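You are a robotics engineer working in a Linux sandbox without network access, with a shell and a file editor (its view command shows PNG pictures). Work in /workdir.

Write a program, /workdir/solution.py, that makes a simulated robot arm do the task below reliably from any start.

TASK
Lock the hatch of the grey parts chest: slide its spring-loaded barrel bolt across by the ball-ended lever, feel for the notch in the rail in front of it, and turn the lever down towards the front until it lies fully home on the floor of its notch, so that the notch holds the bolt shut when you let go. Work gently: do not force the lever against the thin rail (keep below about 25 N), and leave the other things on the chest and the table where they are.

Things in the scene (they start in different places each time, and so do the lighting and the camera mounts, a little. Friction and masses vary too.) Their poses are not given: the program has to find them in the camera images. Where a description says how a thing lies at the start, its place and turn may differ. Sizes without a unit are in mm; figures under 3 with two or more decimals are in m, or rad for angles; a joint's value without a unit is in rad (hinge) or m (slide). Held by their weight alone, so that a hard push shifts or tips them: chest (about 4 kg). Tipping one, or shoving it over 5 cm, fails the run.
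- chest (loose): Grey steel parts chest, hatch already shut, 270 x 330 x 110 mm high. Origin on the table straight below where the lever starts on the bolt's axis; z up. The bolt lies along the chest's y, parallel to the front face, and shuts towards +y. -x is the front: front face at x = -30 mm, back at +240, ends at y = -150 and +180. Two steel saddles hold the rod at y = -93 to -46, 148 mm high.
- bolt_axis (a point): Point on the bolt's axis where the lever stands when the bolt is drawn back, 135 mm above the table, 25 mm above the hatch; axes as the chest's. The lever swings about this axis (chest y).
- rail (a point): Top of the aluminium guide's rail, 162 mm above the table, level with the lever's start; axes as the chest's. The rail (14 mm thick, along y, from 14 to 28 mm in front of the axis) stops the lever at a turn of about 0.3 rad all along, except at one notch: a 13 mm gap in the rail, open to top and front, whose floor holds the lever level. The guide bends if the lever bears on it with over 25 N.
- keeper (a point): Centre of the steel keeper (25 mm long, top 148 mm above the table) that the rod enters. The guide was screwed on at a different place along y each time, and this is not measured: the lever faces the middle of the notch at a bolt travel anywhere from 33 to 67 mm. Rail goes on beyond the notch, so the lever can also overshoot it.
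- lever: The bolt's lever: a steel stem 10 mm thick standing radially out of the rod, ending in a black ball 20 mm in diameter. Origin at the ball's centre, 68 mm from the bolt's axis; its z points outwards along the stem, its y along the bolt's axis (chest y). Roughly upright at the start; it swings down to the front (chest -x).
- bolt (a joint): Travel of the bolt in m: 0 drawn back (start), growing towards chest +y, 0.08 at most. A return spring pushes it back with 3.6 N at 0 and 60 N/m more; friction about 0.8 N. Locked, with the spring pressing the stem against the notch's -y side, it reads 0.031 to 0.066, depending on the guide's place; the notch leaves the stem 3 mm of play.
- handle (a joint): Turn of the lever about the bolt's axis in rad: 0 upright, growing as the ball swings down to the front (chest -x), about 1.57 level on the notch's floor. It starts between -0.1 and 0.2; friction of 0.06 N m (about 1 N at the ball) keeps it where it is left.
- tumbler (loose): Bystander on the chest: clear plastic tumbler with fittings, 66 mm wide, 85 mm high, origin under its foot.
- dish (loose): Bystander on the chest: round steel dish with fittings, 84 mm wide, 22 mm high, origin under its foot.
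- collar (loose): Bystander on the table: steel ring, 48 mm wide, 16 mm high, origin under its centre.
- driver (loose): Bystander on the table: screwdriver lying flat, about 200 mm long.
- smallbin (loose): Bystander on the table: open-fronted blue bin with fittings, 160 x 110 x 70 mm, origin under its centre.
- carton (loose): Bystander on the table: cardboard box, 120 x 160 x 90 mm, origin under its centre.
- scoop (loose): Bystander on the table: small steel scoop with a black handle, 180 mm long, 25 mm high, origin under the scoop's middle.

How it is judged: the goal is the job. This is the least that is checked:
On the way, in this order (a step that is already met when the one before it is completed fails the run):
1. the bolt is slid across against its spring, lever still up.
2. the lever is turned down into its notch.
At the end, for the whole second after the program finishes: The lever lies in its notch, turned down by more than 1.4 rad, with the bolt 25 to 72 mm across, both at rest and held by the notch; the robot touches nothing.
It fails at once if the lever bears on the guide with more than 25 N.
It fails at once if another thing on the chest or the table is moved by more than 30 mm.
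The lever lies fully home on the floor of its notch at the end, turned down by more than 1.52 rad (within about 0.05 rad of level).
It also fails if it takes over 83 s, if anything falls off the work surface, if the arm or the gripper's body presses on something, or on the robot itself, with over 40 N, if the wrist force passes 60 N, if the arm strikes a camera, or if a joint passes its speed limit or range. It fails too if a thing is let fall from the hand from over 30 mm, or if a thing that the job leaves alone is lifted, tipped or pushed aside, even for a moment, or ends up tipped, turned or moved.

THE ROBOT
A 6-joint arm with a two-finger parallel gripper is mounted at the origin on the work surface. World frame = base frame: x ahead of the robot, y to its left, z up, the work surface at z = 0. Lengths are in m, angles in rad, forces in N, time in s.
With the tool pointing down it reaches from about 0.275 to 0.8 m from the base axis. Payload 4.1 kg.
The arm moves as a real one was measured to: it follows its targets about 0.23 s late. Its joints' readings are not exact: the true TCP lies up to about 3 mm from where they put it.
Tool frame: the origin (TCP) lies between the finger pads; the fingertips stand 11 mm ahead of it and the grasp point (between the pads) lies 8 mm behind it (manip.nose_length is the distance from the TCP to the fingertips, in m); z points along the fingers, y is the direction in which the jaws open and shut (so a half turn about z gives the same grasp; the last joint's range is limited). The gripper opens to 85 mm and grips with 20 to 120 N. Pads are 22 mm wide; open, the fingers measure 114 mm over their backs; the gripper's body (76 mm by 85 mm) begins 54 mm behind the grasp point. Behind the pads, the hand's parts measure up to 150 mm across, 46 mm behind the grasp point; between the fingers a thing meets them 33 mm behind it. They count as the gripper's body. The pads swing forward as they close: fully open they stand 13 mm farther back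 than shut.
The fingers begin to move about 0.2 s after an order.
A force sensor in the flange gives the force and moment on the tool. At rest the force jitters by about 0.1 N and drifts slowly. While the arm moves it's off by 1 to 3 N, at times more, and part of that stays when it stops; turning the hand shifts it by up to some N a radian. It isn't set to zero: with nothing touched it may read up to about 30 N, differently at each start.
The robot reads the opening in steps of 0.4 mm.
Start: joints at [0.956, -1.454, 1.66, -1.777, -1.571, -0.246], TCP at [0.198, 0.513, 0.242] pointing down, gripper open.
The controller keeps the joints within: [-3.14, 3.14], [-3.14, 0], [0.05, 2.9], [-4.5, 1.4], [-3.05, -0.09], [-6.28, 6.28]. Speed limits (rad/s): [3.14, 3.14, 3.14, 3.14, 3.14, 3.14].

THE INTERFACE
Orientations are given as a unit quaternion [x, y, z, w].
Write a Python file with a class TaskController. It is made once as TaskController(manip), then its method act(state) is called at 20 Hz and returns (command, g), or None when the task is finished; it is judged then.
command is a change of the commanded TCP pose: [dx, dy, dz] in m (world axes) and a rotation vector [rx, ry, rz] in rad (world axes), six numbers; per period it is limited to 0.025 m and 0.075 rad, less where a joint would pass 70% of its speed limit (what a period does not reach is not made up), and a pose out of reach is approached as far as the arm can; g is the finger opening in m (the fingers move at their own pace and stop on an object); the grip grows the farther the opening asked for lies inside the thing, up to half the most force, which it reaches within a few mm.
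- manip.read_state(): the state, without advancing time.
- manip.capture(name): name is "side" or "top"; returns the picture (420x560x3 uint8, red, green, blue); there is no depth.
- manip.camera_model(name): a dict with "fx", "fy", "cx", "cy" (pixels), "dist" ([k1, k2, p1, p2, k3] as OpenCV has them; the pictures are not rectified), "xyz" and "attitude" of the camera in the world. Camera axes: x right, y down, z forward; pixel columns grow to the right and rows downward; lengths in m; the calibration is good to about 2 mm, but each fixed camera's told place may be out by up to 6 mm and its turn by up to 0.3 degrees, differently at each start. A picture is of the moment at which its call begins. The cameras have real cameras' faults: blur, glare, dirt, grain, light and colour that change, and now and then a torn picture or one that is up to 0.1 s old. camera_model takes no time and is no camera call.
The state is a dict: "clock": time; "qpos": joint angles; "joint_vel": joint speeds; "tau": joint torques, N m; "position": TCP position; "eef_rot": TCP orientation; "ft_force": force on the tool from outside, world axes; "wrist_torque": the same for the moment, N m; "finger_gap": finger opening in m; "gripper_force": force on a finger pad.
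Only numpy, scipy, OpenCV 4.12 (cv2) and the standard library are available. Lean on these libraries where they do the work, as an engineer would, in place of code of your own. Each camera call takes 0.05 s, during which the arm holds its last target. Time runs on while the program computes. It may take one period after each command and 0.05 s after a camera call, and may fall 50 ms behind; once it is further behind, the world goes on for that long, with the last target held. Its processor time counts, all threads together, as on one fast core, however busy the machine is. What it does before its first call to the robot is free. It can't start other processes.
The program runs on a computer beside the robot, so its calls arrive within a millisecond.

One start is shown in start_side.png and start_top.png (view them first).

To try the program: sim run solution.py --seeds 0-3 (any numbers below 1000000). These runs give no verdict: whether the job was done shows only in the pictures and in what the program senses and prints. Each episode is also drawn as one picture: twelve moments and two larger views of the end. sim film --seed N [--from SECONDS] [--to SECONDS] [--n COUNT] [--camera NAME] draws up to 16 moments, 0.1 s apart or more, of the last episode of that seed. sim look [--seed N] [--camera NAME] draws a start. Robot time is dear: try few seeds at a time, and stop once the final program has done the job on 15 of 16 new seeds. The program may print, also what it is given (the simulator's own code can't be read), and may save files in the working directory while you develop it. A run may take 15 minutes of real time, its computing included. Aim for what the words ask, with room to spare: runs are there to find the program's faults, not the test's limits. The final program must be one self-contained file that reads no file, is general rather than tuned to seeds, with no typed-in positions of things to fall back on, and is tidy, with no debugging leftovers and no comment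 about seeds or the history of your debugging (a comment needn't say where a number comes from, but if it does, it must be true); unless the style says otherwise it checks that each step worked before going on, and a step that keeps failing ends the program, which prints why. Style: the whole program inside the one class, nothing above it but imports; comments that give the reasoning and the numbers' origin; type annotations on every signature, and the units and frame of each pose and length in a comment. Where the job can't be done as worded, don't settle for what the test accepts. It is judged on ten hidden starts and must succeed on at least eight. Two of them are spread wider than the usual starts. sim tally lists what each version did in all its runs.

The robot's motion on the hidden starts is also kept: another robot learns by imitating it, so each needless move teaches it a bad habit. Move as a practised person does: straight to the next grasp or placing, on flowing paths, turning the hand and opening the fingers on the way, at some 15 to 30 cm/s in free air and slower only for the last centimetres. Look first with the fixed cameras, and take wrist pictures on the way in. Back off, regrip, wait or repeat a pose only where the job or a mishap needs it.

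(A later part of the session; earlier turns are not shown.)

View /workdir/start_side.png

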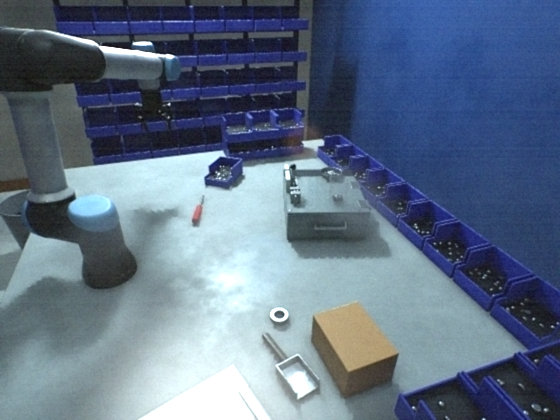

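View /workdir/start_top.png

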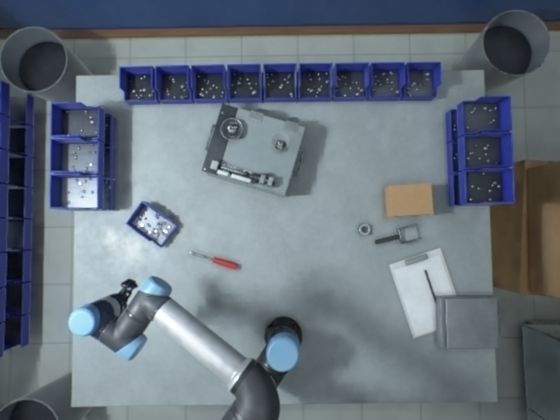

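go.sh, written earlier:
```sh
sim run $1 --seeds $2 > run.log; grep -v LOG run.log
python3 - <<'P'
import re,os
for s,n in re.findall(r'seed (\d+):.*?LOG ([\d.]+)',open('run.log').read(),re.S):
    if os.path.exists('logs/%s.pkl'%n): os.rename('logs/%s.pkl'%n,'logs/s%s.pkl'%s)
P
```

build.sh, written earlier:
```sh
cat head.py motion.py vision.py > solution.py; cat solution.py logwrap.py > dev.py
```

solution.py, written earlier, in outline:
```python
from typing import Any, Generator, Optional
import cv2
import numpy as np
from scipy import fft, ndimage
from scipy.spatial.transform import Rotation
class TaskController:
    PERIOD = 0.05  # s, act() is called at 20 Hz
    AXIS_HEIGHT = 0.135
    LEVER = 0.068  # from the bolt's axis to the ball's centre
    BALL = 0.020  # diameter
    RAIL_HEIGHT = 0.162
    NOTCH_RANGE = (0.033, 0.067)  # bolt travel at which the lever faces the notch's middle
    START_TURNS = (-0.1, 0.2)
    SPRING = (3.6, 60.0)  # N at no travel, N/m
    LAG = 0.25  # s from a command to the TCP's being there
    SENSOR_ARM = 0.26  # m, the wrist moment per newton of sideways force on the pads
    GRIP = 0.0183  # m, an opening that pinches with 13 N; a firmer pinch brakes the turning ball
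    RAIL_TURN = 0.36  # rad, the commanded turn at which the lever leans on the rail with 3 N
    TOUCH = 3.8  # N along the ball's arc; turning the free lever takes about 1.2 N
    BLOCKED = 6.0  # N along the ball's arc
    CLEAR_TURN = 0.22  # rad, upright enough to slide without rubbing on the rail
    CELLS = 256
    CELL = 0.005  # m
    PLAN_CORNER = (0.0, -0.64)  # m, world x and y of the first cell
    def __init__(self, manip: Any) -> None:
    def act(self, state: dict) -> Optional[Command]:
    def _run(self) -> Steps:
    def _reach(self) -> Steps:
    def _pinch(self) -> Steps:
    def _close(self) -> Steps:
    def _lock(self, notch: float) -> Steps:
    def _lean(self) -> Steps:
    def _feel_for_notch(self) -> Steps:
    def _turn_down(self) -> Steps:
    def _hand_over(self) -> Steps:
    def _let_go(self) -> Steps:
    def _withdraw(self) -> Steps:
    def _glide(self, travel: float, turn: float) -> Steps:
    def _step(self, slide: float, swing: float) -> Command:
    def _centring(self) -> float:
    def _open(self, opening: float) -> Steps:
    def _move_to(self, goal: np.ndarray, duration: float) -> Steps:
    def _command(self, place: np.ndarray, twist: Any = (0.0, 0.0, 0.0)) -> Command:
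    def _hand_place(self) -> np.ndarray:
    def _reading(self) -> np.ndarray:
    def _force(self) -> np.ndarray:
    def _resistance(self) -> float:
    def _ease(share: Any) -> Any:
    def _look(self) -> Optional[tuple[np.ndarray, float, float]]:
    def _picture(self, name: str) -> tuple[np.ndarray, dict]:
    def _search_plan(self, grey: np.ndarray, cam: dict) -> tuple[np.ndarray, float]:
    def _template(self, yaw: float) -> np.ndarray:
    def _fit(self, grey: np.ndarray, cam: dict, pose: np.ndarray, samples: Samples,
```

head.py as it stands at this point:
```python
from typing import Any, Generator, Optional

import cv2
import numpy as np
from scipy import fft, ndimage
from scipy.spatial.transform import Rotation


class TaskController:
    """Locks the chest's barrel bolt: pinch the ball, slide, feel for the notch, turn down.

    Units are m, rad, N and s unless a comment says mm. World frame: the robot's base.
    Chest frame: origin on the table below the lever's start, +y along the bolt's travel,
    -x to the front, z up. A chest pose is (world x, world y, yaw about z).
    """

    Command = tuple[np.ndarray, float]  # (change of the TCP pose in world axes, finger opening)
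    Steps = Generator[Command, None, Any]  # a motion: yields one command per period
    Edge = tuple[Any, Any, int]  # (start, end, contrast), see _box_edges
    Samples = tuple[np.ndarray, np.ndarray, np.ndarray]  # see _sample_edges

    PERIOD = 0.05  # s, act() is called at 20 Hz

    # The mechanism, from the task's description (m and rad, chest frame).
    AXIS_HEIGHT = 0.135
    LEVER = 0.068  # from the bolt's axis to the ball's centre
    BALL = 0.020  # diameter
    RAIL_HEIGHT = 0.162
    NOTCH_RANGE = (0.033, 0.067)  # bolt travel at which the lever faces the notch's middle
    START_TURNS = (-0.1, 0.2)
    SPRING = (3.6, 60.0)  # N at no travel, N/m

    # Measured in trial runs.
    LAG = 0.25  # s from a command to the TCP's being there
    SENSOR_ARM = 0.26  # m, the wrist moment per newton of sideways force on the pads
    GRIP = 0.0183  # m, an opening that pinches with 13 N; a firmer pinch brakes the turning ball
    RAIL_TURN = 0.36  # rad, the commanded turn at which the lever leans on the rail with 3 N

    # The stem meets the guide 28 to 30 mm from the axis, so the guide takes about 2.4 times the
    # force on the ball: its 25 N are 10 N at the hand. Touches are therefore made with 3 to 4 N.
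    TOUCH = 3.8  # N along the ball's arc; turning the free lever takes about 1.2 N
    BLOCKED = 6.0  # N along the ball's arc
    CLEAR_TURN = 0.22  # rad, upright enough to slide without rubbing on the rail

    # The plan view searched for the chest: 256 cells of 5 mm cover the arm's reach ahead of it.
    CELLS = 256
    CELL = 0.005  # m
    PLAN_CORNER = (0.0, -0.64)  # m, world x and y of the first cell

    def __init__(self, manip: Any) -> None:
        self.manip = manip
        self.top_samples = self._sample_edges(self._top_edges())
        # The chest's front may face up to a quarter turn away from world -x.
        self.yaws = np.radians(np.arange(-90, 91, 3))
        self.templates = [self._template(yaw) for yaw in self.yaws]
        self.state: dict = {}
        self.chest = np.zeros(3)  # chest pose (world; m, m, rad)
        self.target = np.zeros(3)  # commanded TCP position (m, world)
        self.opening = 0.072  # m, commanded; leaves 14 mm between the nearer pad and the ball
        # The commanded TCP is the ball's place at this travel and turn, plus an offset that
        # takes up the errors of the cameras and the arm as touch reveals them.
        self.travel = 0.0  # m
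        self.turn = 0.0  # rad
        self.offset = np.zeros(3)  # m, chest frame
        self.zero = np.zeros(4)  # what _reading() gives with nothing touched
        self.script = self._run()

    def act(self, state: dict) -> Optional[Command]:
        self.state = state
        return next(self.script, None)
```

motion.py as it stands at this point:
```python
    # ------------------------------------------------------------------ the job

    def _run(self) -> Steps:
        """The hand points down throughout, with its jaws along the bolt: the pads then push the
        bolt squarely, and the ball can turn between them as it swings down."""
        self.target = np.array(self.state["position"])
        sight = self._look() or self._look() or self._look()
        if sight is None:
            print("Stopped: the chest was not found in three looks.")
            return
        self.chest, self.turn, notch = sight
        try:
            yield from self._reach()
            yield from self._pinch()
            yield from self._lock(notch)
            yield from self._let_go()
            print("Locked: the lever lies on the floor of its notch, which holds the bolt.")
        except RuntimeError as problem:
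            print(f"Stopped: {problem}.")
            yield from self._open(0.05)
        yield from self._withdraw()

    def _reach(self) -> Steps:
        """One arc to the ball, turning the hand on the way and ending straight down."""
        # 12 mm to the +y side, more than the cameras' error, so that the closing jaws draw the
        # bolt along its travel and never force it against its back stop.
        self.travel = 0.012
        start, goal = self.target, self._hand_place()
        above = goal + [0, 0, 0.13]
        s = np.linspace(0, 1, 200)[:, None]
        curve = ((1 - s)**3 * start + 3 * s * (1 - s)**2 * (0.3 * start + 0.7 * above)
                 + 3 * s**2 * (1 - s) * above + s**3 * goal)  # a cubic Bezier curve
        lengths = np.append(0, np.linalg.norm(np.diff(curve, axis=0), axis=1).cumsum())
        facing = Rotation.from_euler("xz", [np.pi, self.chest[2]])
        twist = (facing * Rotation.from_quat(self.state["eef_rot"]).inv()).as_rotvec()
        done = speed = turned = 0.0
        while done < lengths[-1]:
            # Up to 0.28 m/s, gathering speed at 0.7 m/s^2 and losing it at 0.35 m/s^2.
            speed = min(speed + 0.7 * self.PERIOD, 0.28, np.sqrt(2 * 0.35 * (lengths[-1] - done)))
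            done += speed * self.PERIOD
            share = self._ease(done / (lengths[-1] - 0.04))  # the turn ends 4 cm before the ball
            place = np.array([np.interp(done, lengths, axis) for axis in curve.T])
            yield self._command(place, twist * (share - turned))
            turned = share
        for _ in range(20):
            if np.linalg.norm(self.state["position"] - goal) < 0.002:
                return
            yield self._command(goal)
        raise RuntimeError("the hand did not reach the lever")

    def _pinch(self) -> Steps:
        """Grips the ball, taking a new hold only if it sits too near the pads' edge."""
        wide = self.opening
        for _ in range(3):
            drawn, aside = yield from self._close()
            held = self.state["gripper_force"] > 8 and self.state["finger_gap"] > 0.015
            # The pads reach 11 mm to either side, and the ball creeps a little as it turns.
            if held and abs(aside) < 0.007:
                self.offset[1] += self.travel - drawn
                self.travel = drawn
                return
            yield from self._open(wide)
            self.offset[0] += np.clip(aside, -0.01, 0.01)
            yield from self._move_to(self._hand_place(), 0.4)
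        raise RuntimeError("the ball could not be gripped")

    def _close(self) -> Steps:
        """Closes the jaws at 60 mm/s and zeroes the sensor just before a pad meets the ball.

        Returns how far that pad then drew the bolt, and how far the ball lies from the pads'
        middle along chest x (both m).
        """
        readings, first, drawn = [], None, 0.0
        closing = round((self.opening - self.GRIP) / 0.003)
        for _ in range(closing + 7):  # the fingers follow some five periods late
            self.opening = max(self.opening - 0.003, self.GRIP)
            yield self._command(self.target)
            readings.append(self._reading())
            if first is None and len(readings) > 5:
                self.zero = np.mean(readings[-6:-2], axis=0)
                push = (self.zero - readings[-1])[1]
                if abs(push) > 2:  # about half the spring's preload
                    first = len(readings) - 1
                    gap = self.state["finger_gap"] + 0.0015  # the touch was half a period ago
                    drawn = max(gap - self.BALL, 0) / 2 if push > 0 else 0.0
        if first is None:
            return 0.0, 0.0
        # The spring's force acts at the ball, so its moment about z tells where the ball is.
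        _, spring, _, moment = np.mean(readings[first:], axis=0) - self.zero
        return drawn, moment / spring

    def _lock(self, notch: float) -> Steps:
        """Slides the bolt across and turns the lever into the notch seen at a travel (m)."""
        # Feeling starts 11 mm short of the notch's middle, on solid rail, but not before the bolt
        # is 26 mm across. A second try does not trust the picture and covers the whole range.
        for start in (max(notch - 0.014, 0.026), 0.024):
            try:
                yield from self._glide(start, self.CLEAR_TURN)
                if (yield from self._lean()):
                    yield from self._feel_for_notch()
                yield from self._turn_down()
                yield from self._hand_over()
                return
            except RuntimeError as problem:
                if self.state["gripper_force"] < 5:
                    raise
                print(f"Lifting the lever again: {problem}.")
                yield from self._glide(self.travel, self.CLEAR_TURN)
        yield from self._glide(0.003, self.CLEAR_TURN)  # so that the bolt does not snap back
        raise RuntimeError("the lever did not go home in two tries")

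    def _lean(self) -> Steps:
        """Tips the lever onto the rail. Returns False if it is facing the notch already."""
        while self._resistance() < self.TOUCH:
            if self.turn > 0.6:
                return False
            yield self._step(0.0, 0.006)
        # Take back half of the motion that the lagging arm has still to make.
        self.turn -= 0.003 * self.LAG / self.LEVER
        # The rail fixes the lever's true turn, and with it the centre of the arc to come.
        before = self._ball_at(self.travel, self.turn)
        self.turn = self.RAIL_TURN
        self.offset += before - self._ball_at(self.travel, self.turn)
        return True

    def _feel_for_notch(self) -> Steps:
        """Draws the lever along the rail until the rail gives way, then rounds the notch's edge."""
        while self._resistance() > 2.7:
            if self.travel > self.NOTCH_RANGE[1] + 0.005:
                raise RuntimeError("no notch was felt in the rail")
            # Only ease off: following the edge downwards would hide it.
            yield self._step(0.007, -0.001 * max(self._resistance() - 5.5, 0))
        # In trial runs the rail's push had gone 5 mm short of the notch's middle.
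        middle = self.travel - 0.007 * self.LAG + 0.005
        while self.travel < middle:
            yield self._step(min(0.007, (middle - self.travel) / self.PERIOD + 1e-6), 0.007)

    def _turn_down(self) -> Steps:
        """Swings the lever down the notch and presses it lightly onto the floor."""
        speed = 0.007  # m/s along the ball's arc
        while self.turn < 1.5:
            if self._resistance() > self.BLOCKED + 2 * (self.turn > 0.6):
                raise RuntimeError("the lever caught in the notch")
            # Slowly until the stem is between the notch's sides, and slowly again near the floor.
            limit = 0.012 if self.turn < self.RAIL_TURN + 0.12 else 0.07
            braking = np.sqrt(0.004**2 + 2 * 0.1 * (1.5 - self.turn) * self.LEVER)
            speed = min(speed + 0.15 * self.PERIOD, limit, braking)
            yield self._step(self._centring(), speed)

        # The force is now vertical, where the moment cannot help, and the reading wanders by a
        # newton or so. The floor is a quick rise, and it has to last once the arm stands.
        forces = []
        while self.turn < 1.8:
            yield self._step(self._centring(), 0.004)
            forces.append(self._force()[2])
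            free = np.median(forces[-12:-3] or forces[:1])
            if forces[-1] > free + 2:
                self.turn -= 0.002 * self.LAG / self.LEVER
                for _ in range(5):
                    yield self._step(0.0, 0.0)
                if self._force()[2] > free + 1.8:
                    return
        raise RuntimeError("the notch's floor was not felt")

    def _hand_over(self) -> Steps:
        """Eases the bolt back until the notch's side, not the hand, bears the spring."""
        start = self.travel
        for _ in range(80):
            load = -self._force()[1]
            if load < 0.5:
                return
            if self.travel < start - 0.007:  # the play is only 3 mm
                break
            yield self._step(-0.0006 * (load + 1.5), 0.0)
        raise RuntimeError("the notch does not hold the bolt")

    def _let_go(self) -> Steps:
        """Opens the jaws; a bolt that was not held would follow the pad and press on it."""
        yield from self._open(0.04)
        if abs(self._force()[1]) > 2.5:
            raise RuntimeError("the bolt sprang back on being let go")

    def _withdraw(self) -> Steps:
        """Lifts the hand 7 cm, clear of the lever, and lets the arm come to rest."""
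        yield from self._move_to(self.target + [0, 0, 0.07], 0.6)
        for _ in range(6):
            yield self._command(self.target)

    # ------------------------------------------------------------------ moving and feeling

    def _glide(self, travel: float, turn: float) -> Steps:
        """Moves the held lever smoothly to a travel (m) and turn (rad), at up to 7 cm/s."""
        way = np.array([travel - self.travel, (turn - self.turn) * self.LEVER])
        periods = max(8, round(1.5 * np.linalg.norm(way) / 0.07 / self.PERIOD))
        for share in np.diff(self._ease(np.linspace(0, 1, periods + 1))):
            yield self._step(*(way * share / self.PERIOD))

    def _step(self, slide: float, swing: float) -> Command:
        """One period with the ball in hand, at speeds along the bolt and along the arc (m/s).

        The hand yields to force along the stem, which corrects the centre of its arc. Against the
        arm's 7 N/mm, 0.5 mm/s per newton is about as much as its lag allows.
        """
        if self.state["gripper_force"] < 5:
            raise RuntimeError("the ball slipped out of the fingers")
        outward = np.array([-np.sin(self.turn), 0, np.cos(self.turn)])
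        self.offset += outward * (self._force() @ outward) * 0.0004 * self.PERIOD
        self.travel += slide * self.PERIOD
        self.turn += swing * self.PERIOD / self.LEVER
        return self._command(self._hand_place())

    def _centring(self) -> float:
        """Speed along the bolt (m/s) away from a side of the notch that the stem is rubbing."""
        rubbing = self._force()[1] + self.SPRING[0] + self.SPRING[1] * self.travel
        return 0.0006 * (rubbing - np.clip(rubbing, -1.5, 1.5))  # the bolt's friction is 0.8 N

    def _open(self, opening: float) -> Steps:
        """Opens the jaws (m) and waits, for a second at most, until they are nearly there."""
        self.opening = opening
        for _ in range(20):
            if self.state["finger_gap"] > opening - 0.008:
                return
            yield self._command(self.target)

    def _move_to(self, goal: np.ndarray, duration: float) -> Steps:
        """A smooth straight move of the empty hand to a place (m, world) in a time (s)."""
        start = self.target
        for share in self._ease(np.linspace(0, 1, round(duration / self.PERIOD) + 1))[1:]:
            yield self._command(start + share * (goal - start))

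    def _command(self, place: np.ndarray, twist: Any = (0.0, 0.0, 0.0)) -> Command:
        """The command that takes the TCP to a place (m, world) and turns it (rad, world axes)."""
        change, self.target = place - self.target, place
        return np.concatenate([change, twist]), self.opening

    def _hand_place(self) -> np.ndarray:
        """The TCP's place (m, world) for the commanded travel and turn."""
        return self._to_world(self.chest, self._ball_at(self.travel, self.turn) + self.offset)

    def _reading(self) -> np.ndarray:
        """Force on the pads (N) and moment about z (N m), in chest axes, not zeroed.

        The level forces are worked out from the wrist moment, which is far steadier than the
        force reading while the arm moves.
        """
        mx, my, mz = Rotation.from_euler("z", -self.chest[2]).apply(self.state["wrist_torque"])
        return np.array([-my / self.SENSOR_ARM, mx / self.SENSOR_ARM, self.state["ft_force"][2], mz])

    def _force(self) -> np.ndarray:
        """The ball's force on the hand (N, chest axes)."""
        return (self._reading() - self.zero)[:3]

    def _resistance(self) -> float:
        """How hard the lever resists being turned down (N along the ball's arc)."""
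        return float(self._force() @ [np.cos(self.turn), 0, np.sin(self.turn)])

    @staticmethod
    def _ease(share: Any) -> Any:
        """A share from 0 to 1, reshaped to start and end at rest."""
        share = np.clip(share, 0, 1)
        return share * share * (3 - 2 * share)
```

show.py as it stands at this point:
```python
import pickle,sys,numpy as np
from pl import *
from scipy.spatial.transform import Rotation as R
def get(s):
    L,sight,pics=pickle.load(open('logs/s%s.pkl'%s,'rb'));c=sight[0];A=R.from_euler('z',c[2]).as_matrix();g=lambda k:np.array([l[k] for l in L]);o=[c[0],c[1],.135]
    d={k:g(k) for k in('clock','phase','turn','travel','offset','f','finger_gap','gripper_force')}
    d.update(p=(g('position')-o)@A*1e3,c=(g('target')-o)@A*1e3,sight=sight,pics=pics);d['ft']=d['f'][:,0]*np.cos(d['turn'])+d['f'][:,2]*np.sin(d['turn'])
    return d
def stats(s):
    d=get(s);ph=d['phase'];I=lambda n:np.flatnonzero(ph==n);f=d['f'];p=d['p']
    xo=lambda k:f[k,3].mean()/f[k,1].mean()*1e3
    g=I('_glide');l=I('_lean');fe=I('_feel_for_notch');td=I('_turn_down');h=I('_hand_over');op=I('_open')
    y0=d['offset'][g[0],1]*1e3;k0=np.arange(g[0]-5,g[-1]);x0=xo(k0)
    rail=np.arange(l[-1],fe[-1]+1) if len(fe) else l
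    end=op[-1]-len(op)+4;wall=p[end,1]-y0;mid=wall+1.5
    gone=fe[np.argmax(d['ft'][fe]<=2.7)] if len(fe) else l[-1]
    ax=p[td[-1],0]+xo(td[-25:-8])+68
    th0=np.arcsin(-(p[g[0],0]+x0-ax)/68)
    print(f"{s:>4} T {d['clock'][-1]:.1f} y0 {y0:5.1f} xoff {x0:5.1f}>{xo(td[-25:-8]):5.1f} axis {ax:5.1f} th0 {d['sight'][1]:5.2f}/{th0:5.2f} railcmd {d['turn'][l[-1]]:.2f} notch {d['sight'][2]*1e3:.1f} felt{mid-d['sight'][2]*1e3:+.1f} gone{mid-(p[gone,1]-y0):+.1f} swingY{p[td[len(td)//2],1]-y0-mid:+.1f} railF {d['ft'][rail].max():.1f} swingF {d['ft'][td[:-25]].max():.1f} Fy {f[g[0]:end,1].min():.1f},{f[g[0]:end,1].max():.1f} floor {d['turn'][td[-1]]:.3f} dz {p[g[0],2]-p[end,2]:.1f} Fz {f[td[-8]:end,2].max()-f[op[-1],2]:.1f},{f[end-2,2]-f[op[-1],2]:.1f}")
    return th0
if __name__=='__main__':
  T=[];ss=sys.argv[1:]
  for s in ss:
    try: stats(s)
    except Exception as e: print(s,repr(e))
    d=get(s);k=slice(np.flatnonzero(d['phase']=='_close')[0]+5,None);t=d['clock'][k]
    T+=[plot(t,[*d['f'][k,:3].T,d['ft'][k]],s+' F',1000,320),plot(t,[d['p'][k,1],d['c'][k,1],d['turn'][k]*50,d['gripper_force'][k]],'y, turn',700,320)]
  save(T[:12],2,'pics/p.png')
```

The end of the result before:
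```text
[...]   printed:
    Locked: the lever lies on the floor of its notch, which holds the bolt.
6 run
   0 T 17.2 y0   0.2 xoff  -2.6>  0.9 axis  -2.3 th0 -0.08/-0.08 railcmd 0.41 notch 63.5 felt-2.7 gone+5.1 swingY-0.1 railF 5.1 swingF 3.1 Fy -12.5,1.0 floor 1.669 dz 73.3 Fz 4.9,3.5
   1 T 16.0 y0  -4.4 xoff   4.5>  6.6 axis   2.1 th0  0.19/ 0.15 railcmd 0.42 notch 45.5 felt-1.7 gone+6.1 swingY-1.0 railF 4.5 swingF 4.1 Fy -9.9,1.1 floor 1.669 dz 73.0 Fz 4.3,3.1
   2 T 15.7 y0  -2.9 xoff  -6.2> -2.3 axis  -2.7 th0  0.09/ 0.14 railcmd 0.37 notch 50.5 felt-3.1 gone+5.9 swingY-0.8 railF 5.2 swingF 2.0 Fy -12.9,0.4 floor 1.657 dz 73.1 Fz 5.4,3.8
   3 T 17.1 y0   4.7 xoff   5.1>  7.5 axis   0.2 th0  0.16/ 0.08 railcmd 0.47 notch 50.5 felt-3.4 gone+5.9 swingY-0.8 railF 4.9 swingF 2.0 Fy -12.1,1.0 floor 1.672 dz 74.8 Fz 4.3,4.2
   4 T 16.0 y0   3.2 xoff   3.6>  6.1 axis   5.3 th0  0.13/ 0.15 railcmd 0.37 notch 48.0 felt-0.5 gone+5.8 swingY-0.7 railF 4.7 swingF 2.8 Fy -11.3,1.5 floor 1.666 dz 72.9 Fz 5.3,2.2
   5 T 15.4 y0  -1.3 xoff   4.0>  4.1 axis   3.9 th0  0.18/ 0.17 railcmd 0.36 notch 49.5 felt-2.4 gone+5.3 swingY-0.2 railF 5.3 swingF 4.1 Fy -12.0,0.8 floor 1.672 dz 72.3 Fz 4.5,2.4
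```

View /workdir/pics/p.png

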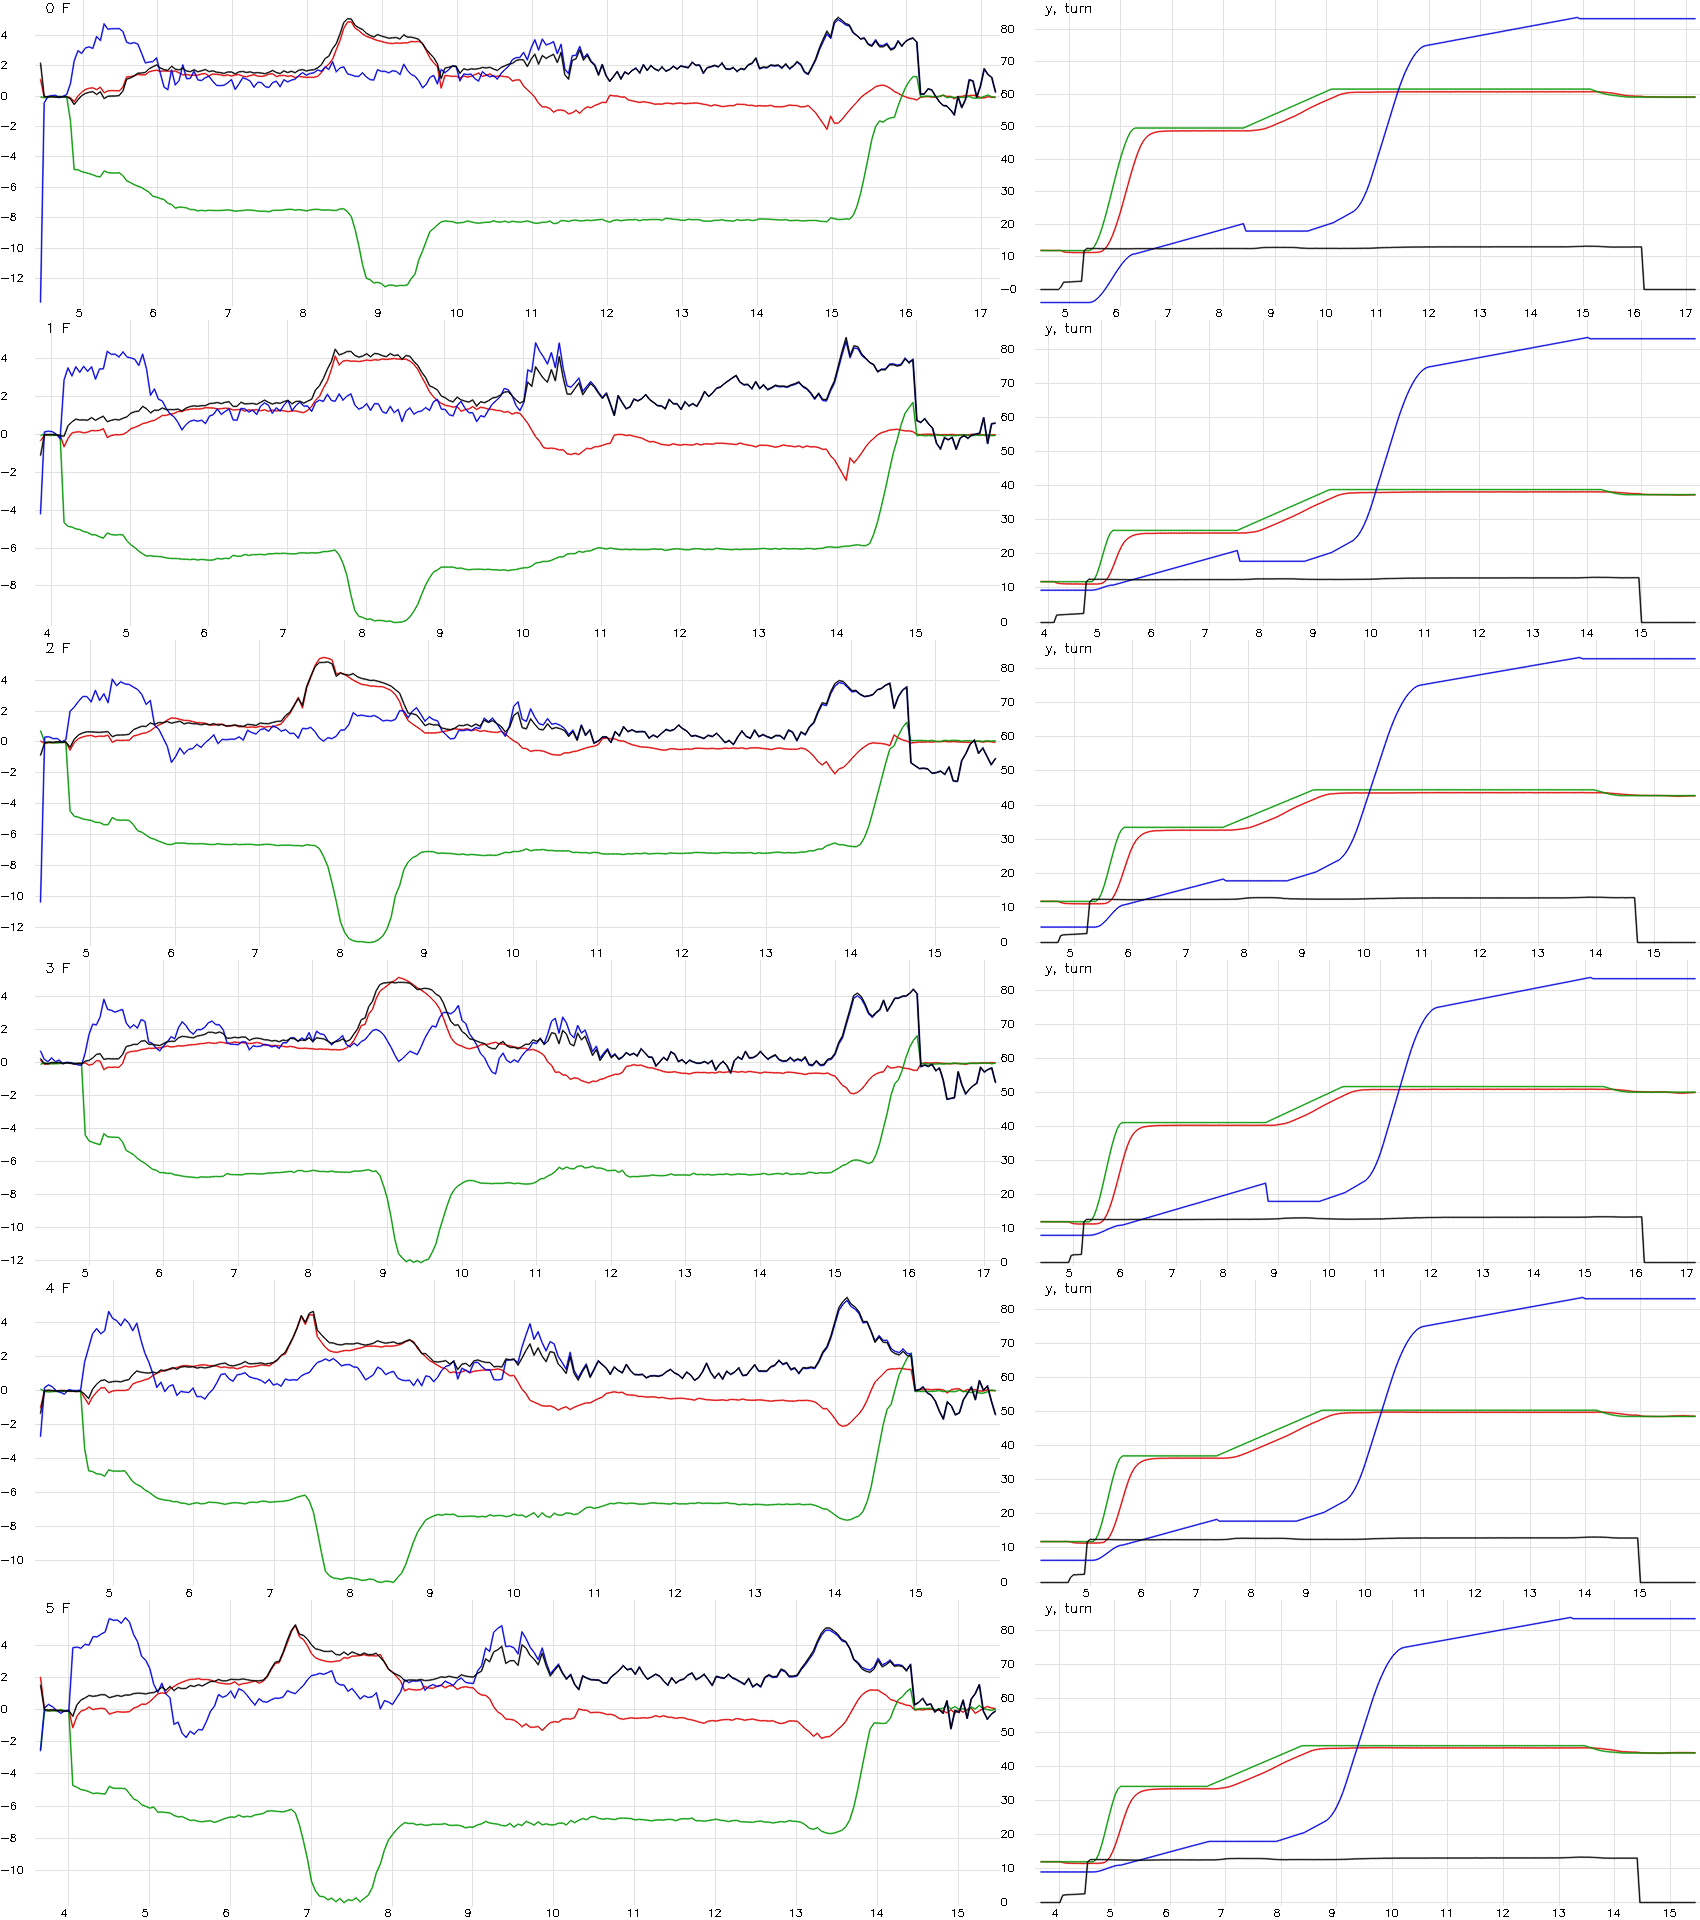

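```bash
cd /workdir; python3 - <<'E'
t=open('head.py').read()
a=t.index("    RAIL_TURN = ");b=t.index("    # The plan view")
t=t[:a]+'''    RAIL_TURN = 0.36  # rad, the commanded turn taken for the lever leaning on the rail
    FLOOR_TURN = 1.66  # rad, the commanded turn at the floor: over level, as the ball creeps

    # The stem meets the guide 28 to 30 mm from the axis, so the guide takes about 2.4 times the
    # force on the ball: its 25 N are 10 N at the hand. Touches are therefore made with some 4 N.
    TOUCH = 3.8  # N along the ball's arc; turning the free lever takes 1 to 2 N
    CLEAR_TURN = 0.22  # rad, upright enough to slide without rubbing on the rail

'''+t[b:]
t=t.replace("    SPRING = (3.6, 60.0)  # N at no travel, N/m\n","    SPRING = (3.6, 60.0)  # N at no travel, N/m\n    BOLT_FRICTION = 0.8  # N\n")
open('head.py','w').write(t)
t=open('motion.py').read()
a=t.index("    def _feel_for_notch");b=t.index("    def _hand_over")
t=t[:a]+'''    def _feel_for_notch(self) -> Steps:
        """Draws the lever along the rail until the rail gives way, then rounds the notch's edge."""
        # The rail both pushes back and drags (4 to 6 N in trial runs); at the notch both end.
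        while self._resistance() > 3.0 or -self._side_force() > self.BOLT_FRICTION + 1.5:
            if self.travel > self.NOTCH_RANGE[1] + 0.005:
                raise RuntimeError("no notch was felt in the rail")
            # The pressure is kept up slowly: following the edge downwards would hide it.
            yield self._step(0.007, 0.0006 * (self.TOUCH + 0.5 - self._resistance()))
        # In trial runs that happened some 5.5 mm short of the notch's middle.
        middle = self.travel - 0.007 * self.LAG + 0.0055
        periods = round((middle - self.travel) / 0.007 / self.PERIOD)
        slide = (middle - self.travel) / periods / self.PERIOD
        for _ in range(periods):
            self._check_free(5.0)
            yield self._step(slide, 0.007)

    def _turn_down(self) -> Steps:
        """Swings the lever down the notch and presses it lightly onto the floor."""
        speed = 0.007  # m/s along the ball's arc
        near_floor = self.FLOOR_TURN - 0.08  # rad, 5 mm early
        while self.turn < near_floor:
            # Slowly until the stem is between the notch's sides, and slowly again near the floor.
            entering = self.turn < self.RAIL_TURN + 0.12
            self._check_free(5.0 if entering else 7.5)  # at speed the reading is up to 3 N out
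            braking = np.sqrt(0.004**2 + 2 * 0.08 * (near_floor - self.turn) * self.LEVER)
            speed = min(speed + 0.15 * self.PERIOD, 0.012 if entering else 0.07, braking)
            yield self._step(self._centring(), speed)

        # The force is now vertical, where the moment cannot help, and the reading wanders by a
        # newton or so. The floor is a quick rise, and it has to last once the arm stands.
        forces = []
        while self.turn < self.FLOOR_TURN + 0.15:
            self._check_free(7.5)
            yield self._step(self._centring(), 0.004)
            forces.append(self._force()[2])
            free = np.median(forces[-20:-3] or forces[:1])
            if forces[-1] > free + 2:
                self.turn -= 0.002 * self.LAG / self.LEVER  # half of what is still to come
                for _ in range(5):
                    yield self._step(0.0, 0.0)
                if self._force()[2] > free + 1.8:
                    return
        raise RuntimeError("the notch's floor was not felt")

'''+t[b:]
a=t.index("    def _centring");b=t.index("    def _open")
t=t[:a]+'''    def _centring(self) -> float:
        """Speed along the bolt (m/s) away from a side of the notch that the stem is rubbing."""
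        force, slack = self._side_force(), 2 * self.BOLT_FRICTION
        return 0.0006 * (force - np.clip(force, -slack, slack))

    def _check_free(self, limit: float) -> None:
        """Takes the pressure off at once if the lever resists with more than a limit (N)."""
        if self._resistance() > limit:
            self.turn -= 0.06  # rad, 4 mm at the ball
            raise RuntimeError("the lever caught on the guide")

'''+t[b:]
t=t.replace('''    @staticmethod
    def _ease''','''    def _side_force(self) -> float:
        """The ball's force on the hand along chest y (N), without the spring's share."""
        return float(self._force()[1] + self.SPRING[0] + self.SPRING[1] * self.travel)

    @staticmethod
    def _ease''').replace("notch - 0.014","notch - 0.013").replace("Feeling starts 11 mm","Feeling starts 13 mm")
open('motion.py','w').write(t)
E
sed -i "s/gone=fe\[np.argmax(d\['ft'\]\[fe\]<=2.7)\]/gone=fe[-11]/; s/td\[-25:-8\]/td[-22:-10]/g" show.py; bash build.sh; bash go.sh dev.py 6-13 | grep -v drawn; python3 show.py 6 7 8 9 10 11 12 13
```

View /workdir/pics/p.png

```text
seed 6: ran (14.68 s, 0.23 s of it while the program computed)
  peaks (forces smoothed over 0.04 s; joint_speed as a share of its limit): {'wrist_N': 11.93, 'joint_speed': 0.19}
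  printed:
    Locked: the lever lies on the floor of its notch, which holds the bolt.
seed 7: ran (16.27 s, 0.27 s of it while the program computed)
  peaks (forces smoothed over 0.04 s; joint_speed as a share of its limit): {'wrist_N': 11.28, 'joint_speed': 0.18}
  printed:
    Locked: the lever lies on the floor of its notch, which holds the bolt.
seed 8: ran (16.24 s, 0.24 s of it while the program computed)
  peaks (forces smoothed over 0.04 s; joint_speed as a share of its limit): {'wrist_N': 11.83, 'joint_speed': 0.17}
  printed:
    Locked: the lever lies on the floor of its notch, which holds the bolt.
seed 9: ran (16.32 s, 0.28 s of it while the program computed)
  peaks (forces smoothed over 0.04 s; joint_speed as a share of its limit): {'wrist_N': 10.36, 'joint_speed': 0.19}
  printed:
    Locked: the lever lies on the floor of its notch, which holds the bolt.
seed 10: ran (16.8 s, 0.1 s of it while the program computed)
  peaks (forces smoothed over 0.04 s; joint_speed as a share of its limit): {'wrist_N': 11.85, 'joint_speed': 0.22}
  printed:
    Locked: the lever lies on the floor of its notch, which holds the bolt.
seed 11: ran (22.24 s, 0.19 s of it while the program computed)
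  peaks (forces smoothed over 0.04 s; joint_speed as a share of its limit): {'wrist_N': 13.52, 'joint_speed': 0.2}
  printed:
    Lifting the lever again: the lever caught on the guide.
    Locked: the lever lies on the floor of its notch, which holds the bolt.
seed 12: ran (19.55 s, 0.2 s of it while the program computed)
  peaks (forces smoothed over 0.04 s; joint_speed as a share of its limit): {'wrist_N': 12.01, 'joint_speed': 0.21}
  printed:
    Lifting the lever again: the lever caught on the guide.
    Locked: the lever lies on the floor of its notch, which holds the bolt.
seed 13: ran (15.45 s, 0.15 s of it while the program computed)
  peaks (forces smoothed over 0.04 s; joint_speed as a share of its limit): {'wrist_N': 11.32, 'joint_speed': 0.18}
  printed:
    Locked: the lever lies on the floor of its notch, which holds the bolt.
8 run
   6 T 13.2 y0   1.6 xoff  -0.5>  6.1 axis   9.7 th0  0.13/ 0.28 railcmd 0.30 notch 35.0 felt-0.3 gone+6.7 swingY-1.0 railF 5.3 swingF 2.9 Fy -11.5,1.1 floor 1.657 dz 71.5 Fz 5.0,4.9
   7 T 14.8 y0   0.2 xoff   4.6>  9.8 axis   7.5 th0  0.04/ 0.08 railcmd 0.39 notch 44.0 felt-2.3 gone+5.8 swingY-0.3 railF 5.4 swingF 3.4 Fy -11.0,0.4 floor 1.681 dz 74.8 Fz 4.1,3.0
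   8 T 14.8 y0   3.2 xoff  -0.8>  2.9 axis   1.7 th0 -0.06/-0.03 railcmd 0.38 notch 41.5 felt-2.5 gone+5.2 swingY+0.3 railF 5.1 swingF 3.6 Fy -11.5,0.4 floor 1.666 dz 73.5 Fz 5.0,3.2
   9 T 14.9 y0  -4.4 xoff   1.0>  1.3 axis  -0.1 th0  0.15/ 0.13 railcmd 0.38 notch 37.0 felt-4.2 gone+5.4 swingY+0.1 railF 5.3 swingF 2.8 Fy -9.8,0.4 floor 1.672 dz 73.7 Fz 4.9,3.8
  10 T 15.3 y0  -2.9 xoff   5.6>  4.0 axis   2.4 th0  0.13/ 0.08 railcmd 0.38 notch 52.5 felt-0.0 gone+5.6 swingY-0.1 railF 5.0 swingF 4.1 Fy -11.4,0.9 floor 1.678 dz 74.1 Fz 4.7,2.9
  11 T 20.8 y0   0.2 xoff   3.6>  7.4 axis   5.4 th0 -0.02/ 0.00 railcmd 0.37 notch 58.5 felt-3.0 gone+5.7 swingY-0.1 railF 5.3 swingF 3.2 Fy -13.2,1.0 floor 1.675 dz 74.6 Fz 3.3,2.8
  12 T 18.1 y0  -4.4 xoff   8.6>  9.8 axis   5.9 th0  0.00/-0.04 railcmd 0.38 notch 37.0 felt-0.8 gone+5.7 swingY-0.3 railF 5.1 swingF 3.5 Fy -10.7,-0.5 floor 1.678 dz 74.9 Fz 4.5,4.3
  13 T 14.0 y0  -2.9 xoff  -1.0>  2.1 axis   1.6 th0  0.01/ 0.04 railcmd 0.37 notch 38.0 felt-2.5 gone+6.5 swingY-0.9 railF 4.7 swingF 3.4 Fy -11.0,0.6 floor 1.672 dz 73.8 Fz 4.2,2.8
```

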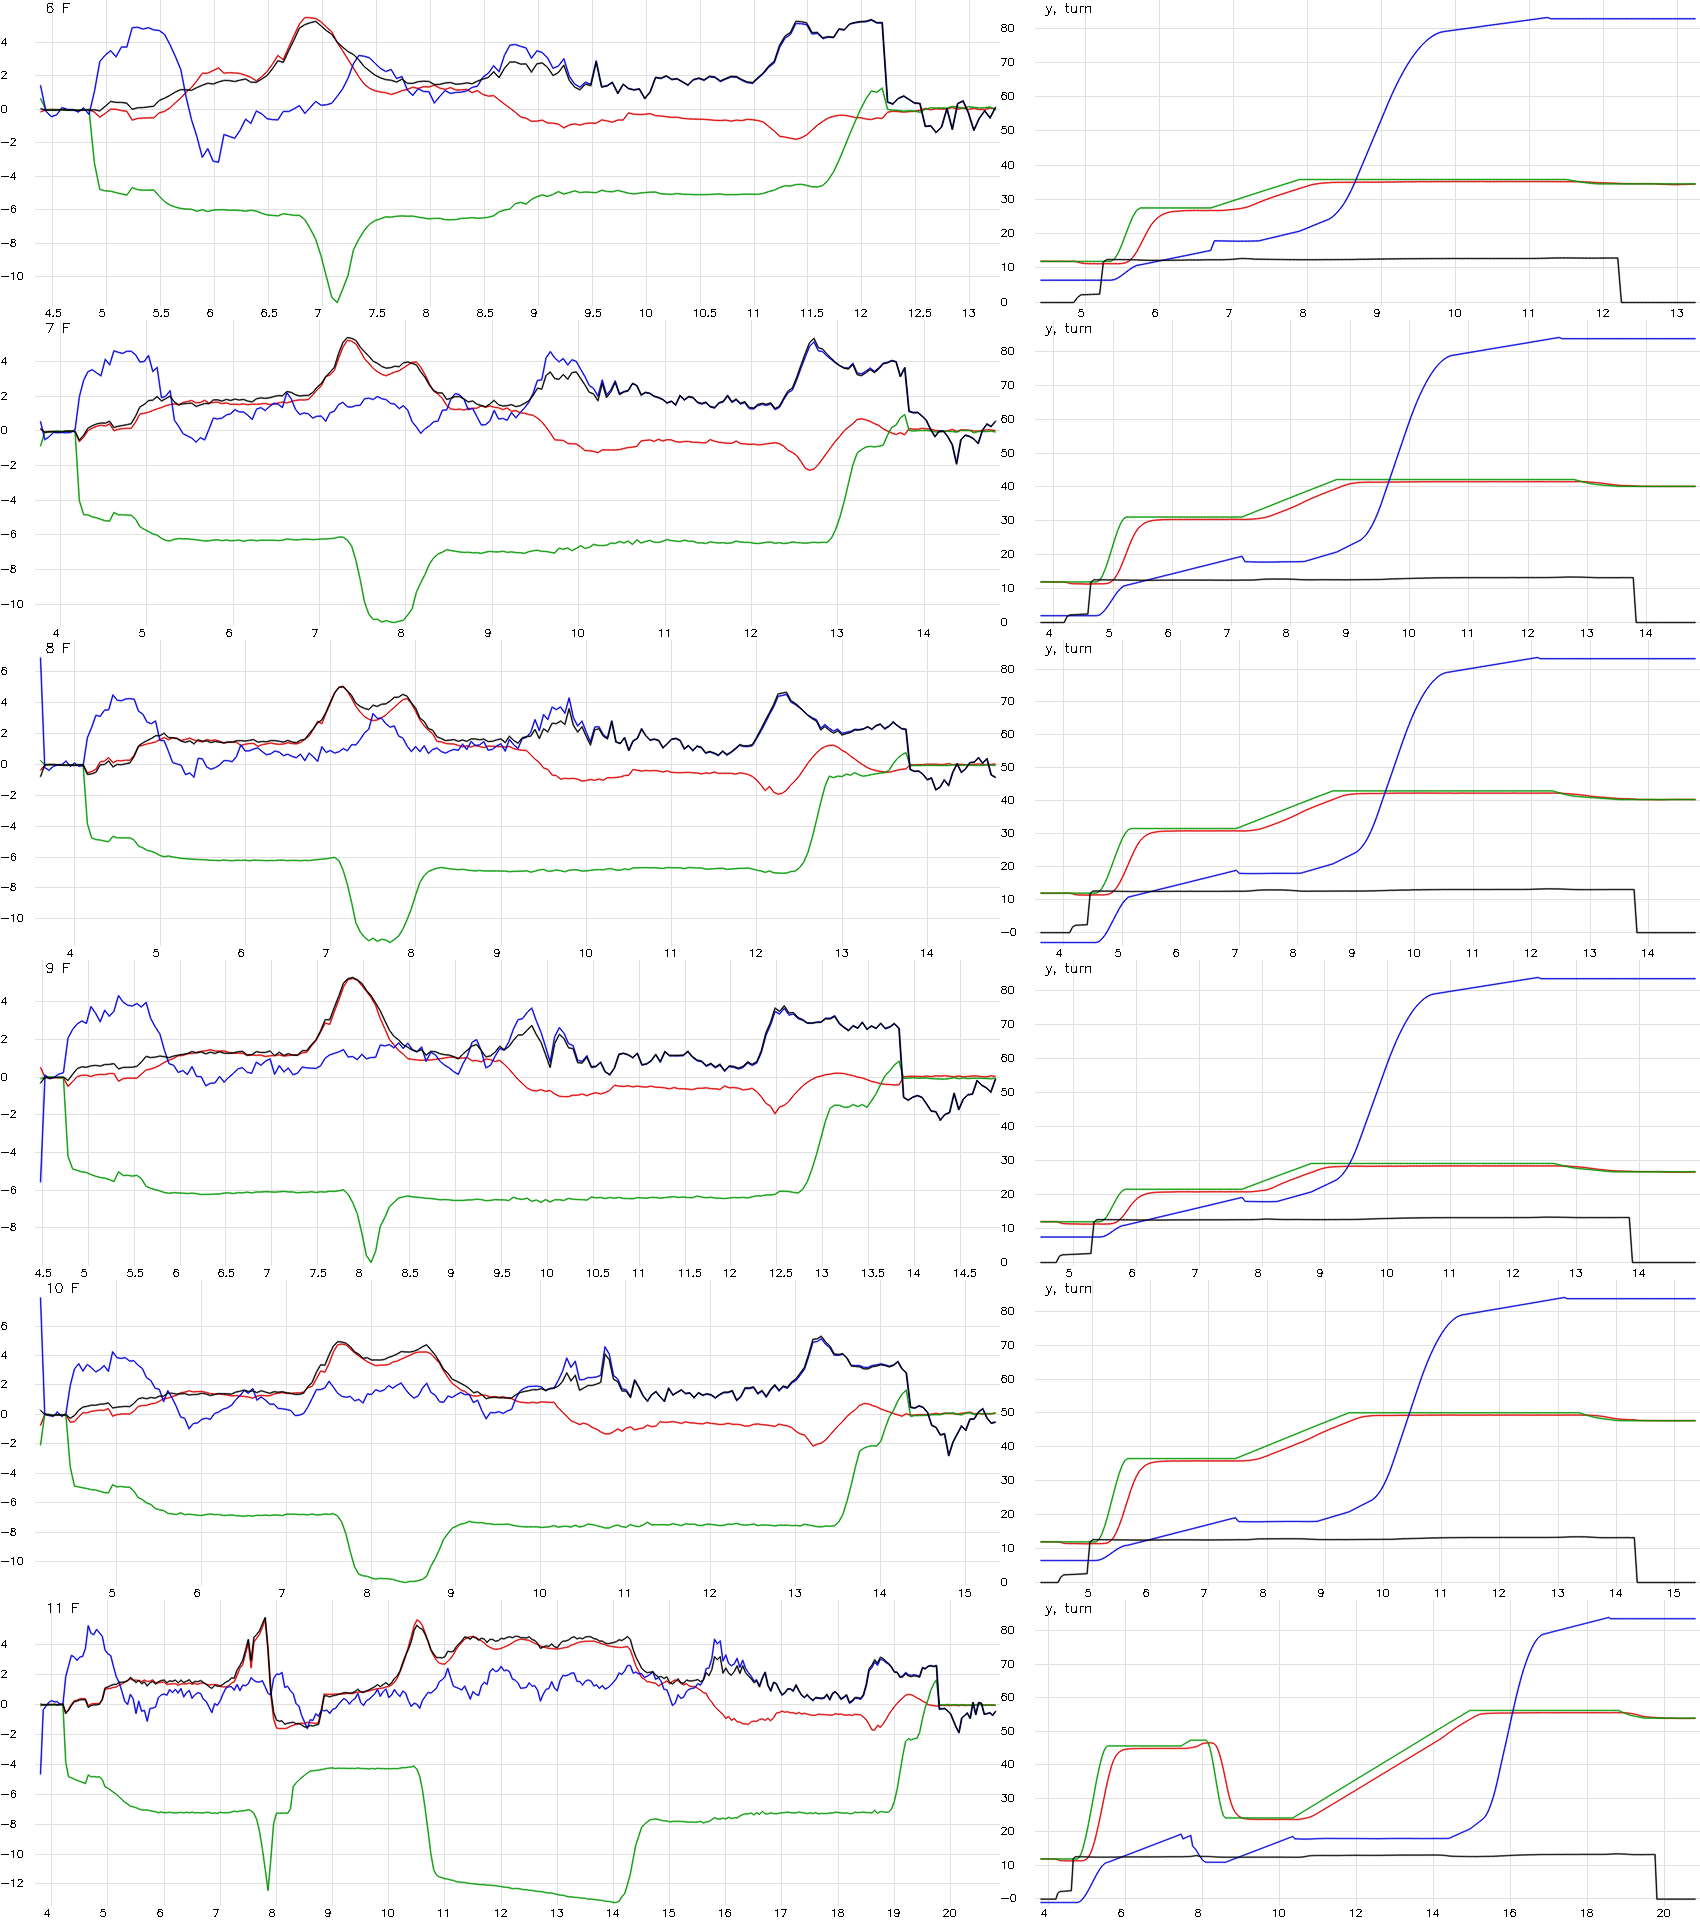

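```bash
cd /workdir; cat > tune.py <<'E'
import pickle,numpy as np,cv2,itertools
from show import get
from solution import TaskController as T
c=T(None);V=[];tr=[]
for s in range(14):
    d=get(s);l=np.flatnonzero(d['phase']=='_lean');l=l[:np.argmax(np.diff(np.r_[l,1e9])>1)+1]
    t0=d['sight'][1];tr.append(t0+(.365+.08*(.2-t0)-d['turn'][l[-1]]))
    (_,top,tc),(_,side,sc)=d['pics'][:2]
    p=c._fit(top,tc,c._search_plan(top,tc)[0],c.top_samples,[(3,.002,4),(2,.0007,2),(2,.0003,2)])
    q=c._fit(side,sc,p,c._sample_edges(c._visible_edges(sc,p)),[(12,.0025,0),(2,.001,2),(2,.0004,2)])
    V.append([(top,tc,p),(side,sc,q)])
tr=np.array(tr);np.set_printoptions(precision=2,suppress=True,linewidth=200);print(tr)
th=np.linspace(-.14,.24,39)
def sc(g,cam,pose,ri,ro,sat):
    C=c._to_world(pose,np.array([c._ball_at(0,t) for t in th]));a=np.arange(16)*np.pi/8;ring=np.c_[np.cos(a),np.sin(a)]@cam['axes'][:,:2].T
    o,i=[c._read(g,cam,C[:,None]+r*ring).clip(0)+8 for r in(ro,ri)]
    return np.tanh(np.log(o/i)/sat).mean(1)
out=[]
for ri,ro,sat,w,tmp in itertools.product((.005,.007,.008),(.012,.013,.015),(.15,.3,.8,2),(0,.5,1,2),(.01,.05,.1)):
    e=[]
    for v,t in zip(V,tr):
        b=sc(*v[0],ri,ro,sat)+w*sc(*v[1],ri,ro,sat);b=np.exp((b/b.max()-1)/tmp);e.append(b@th/b.sum()-t)
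    out.append((np.sqrt(np.mean(np.square(e))),ri,ro,sat,w,tmp,np.array(e)))
out.sort(key=lambda r:r[0])
for r in out[:12]+[r for r in out if r[1:5]==(.007,.013,.3,1)]: print('%.3f'%r[0],*r[1:])
E
python3 tune.py; python3 show.py 12 >/dev/null; python3 - <<'E'
from show import *
np.set_printoptions(precision=2,suppress=True,linewidth=200)
d=get(12);l=np.flatnonzero(d['phase']=='_feel_for_notch')[0]
for k in range(l-5,l+8):print(d['phase'][k],d['f'][k],round(d['ft'][k],2))
E
```

```text
[-0.1   0.13  0.09  0.06  0.13  0.19  0.2   0.03 -0.05  0.14  0.12 -0.03 -0.03  0.02]
0.026 0.007 0.012 2 0.5 0.01 [ 0.03  0.05  0.02  0.05  0.   -0.01 -0.04  0.02  0.01  0.01  0.01  0.    0.03 -0.  ]
0.026 0.007 0.013 0.8 0.5 0.01 [ 0.02  0.05  0.02  0.06  0.01 -0.01 -0.02  0.02  0.01  0.01  0.01  0.    0.02 -0.  ]
0.026 0.007 0.012 2 0.5 0.05 [ 0.03  0.05  0.02  0.05  0.01 -0.01 -0.03  0.03  0.01  0.01  0.01  0.01  0.03 -0.  ]
0.027 0.007 0.012 0.8 0.5 0.01 [ 0.01  0.05  0.02  0.06  0.01 -0.   -0.04  0.02  0.01  0.01  0.01  0.    0.02 -0.01]
0.027 0.008 0.012 0.8 0.5 0.01 [ 0.01  0.05  0.02  0.06  0.01 -0.02 -0.02  0.03  0.01  0.01  0.02  0.01  0.03 -0.01]
0.027 0.008 0.012 0.3 0.5 0.01 [ 0.01  0.05  0.02  0.07  0.01 -0.01 -0.01  0.02  0.01  0.01  0.02  0.01  0.02 -0.02]
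0.027 0.007 0.012 0.8 0.5 0.05 [ 0.02  0.06  0.02  0.06  0.01 -0.01 -0.03  0.02  0.01  0.01  0.01  0.01  0.03 -0.01]
0.027 0.007 0.012 2 0.5 0.1 [ 0.03  0.05  0.02  0.06  0.01 -0.01 -0.03  0.03  0.01  0.01  0.01  0.01  0.03 -0.  ]
0.027 0.007 0.012 0.8 0 0.01 [ 0.    0.05  0.02  0.06  0.01  0.   -0.01  0.03  0.02  0.01  0.03  0.01  0.02 -0.02]
0.027 0.007 0.012 2 0 0.01 [ 0.    0.05  0.02  0.06  0.01  0.   -0.01  0.04  0.02  0.01  0.03  0.01  0.02 -0.02]
0.027 0.008 0.012 0.3 0.5 0.05 [ 0.01  0.06  0.02  0.07  0.01 -0.01 -0.02  0.02  0.01  0.01  0.02  0.01  0.03 -0.01]
0.027 0.007 0.012 0.3 0 0.01 [-0.    0.06  0.01  0.06  0.    0.01 -0.    0.04  0.02  0.01  0.03  0.01  0.02 -0.02]
0.033 0.007 0.013 0.3 1 0.1 [ 0.01  0.06  0.02  0.08  0.01 -0.01 -0.05  0.02 -0.    0.01  0.01  0.01  0.04 -0.  ]
0.034 0.007 0.013 0.3 1 0.05 [ 0.01  0.06  0.02  0.09  0.01 -0.01 -0.06  0.02 -0.    0.01  0.01  0.    0.03 -0.01]
0.037 0.007 0.013 0.3 1 0.01 [ 0.01  0.06  0.    0.1   0.01 -0.01 -0.07  0.02 -0.    0.01  0.01  0.    0.03 -0.01]
_lean [ 1.62 -5.86  1.53 -0.06] 2.08
_lean [ 2.02 -5.82  1.12 -0.05] 2.3
_lean [ 2.07 -5.75  1.66 -0.07] 2.55
_lean [ 2.54 -5.74  1.61 -0.08] 2.97
_lean [ 3.13 -5.68  1.54 -0.08] 3.48
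_feel_for_notch [ 3.54 -5.67  1.57 -0.04] 3.87
_feel_for_notch [ 4.14 -5.7   1.26 -0.04] 4.32
_feel_for_notch [ 2.3  -6.02  2.14 -0.06] 2.91
_feel_for_notch [ 3.26 -6.35  1.79 -0.06] 3.69
_feel_for_notch [ 3.63 -7.15  1.6  -0.06] 3.96
_feel_for_notch [ 4.23 -8.27  1.3  -0.06] 4.41
_feel_for_notch [ 4.72 -9.07  1.28 -0.07] 4.85
_glide [ 5.28 -9.78  0.95 -0.07] 5.31
```

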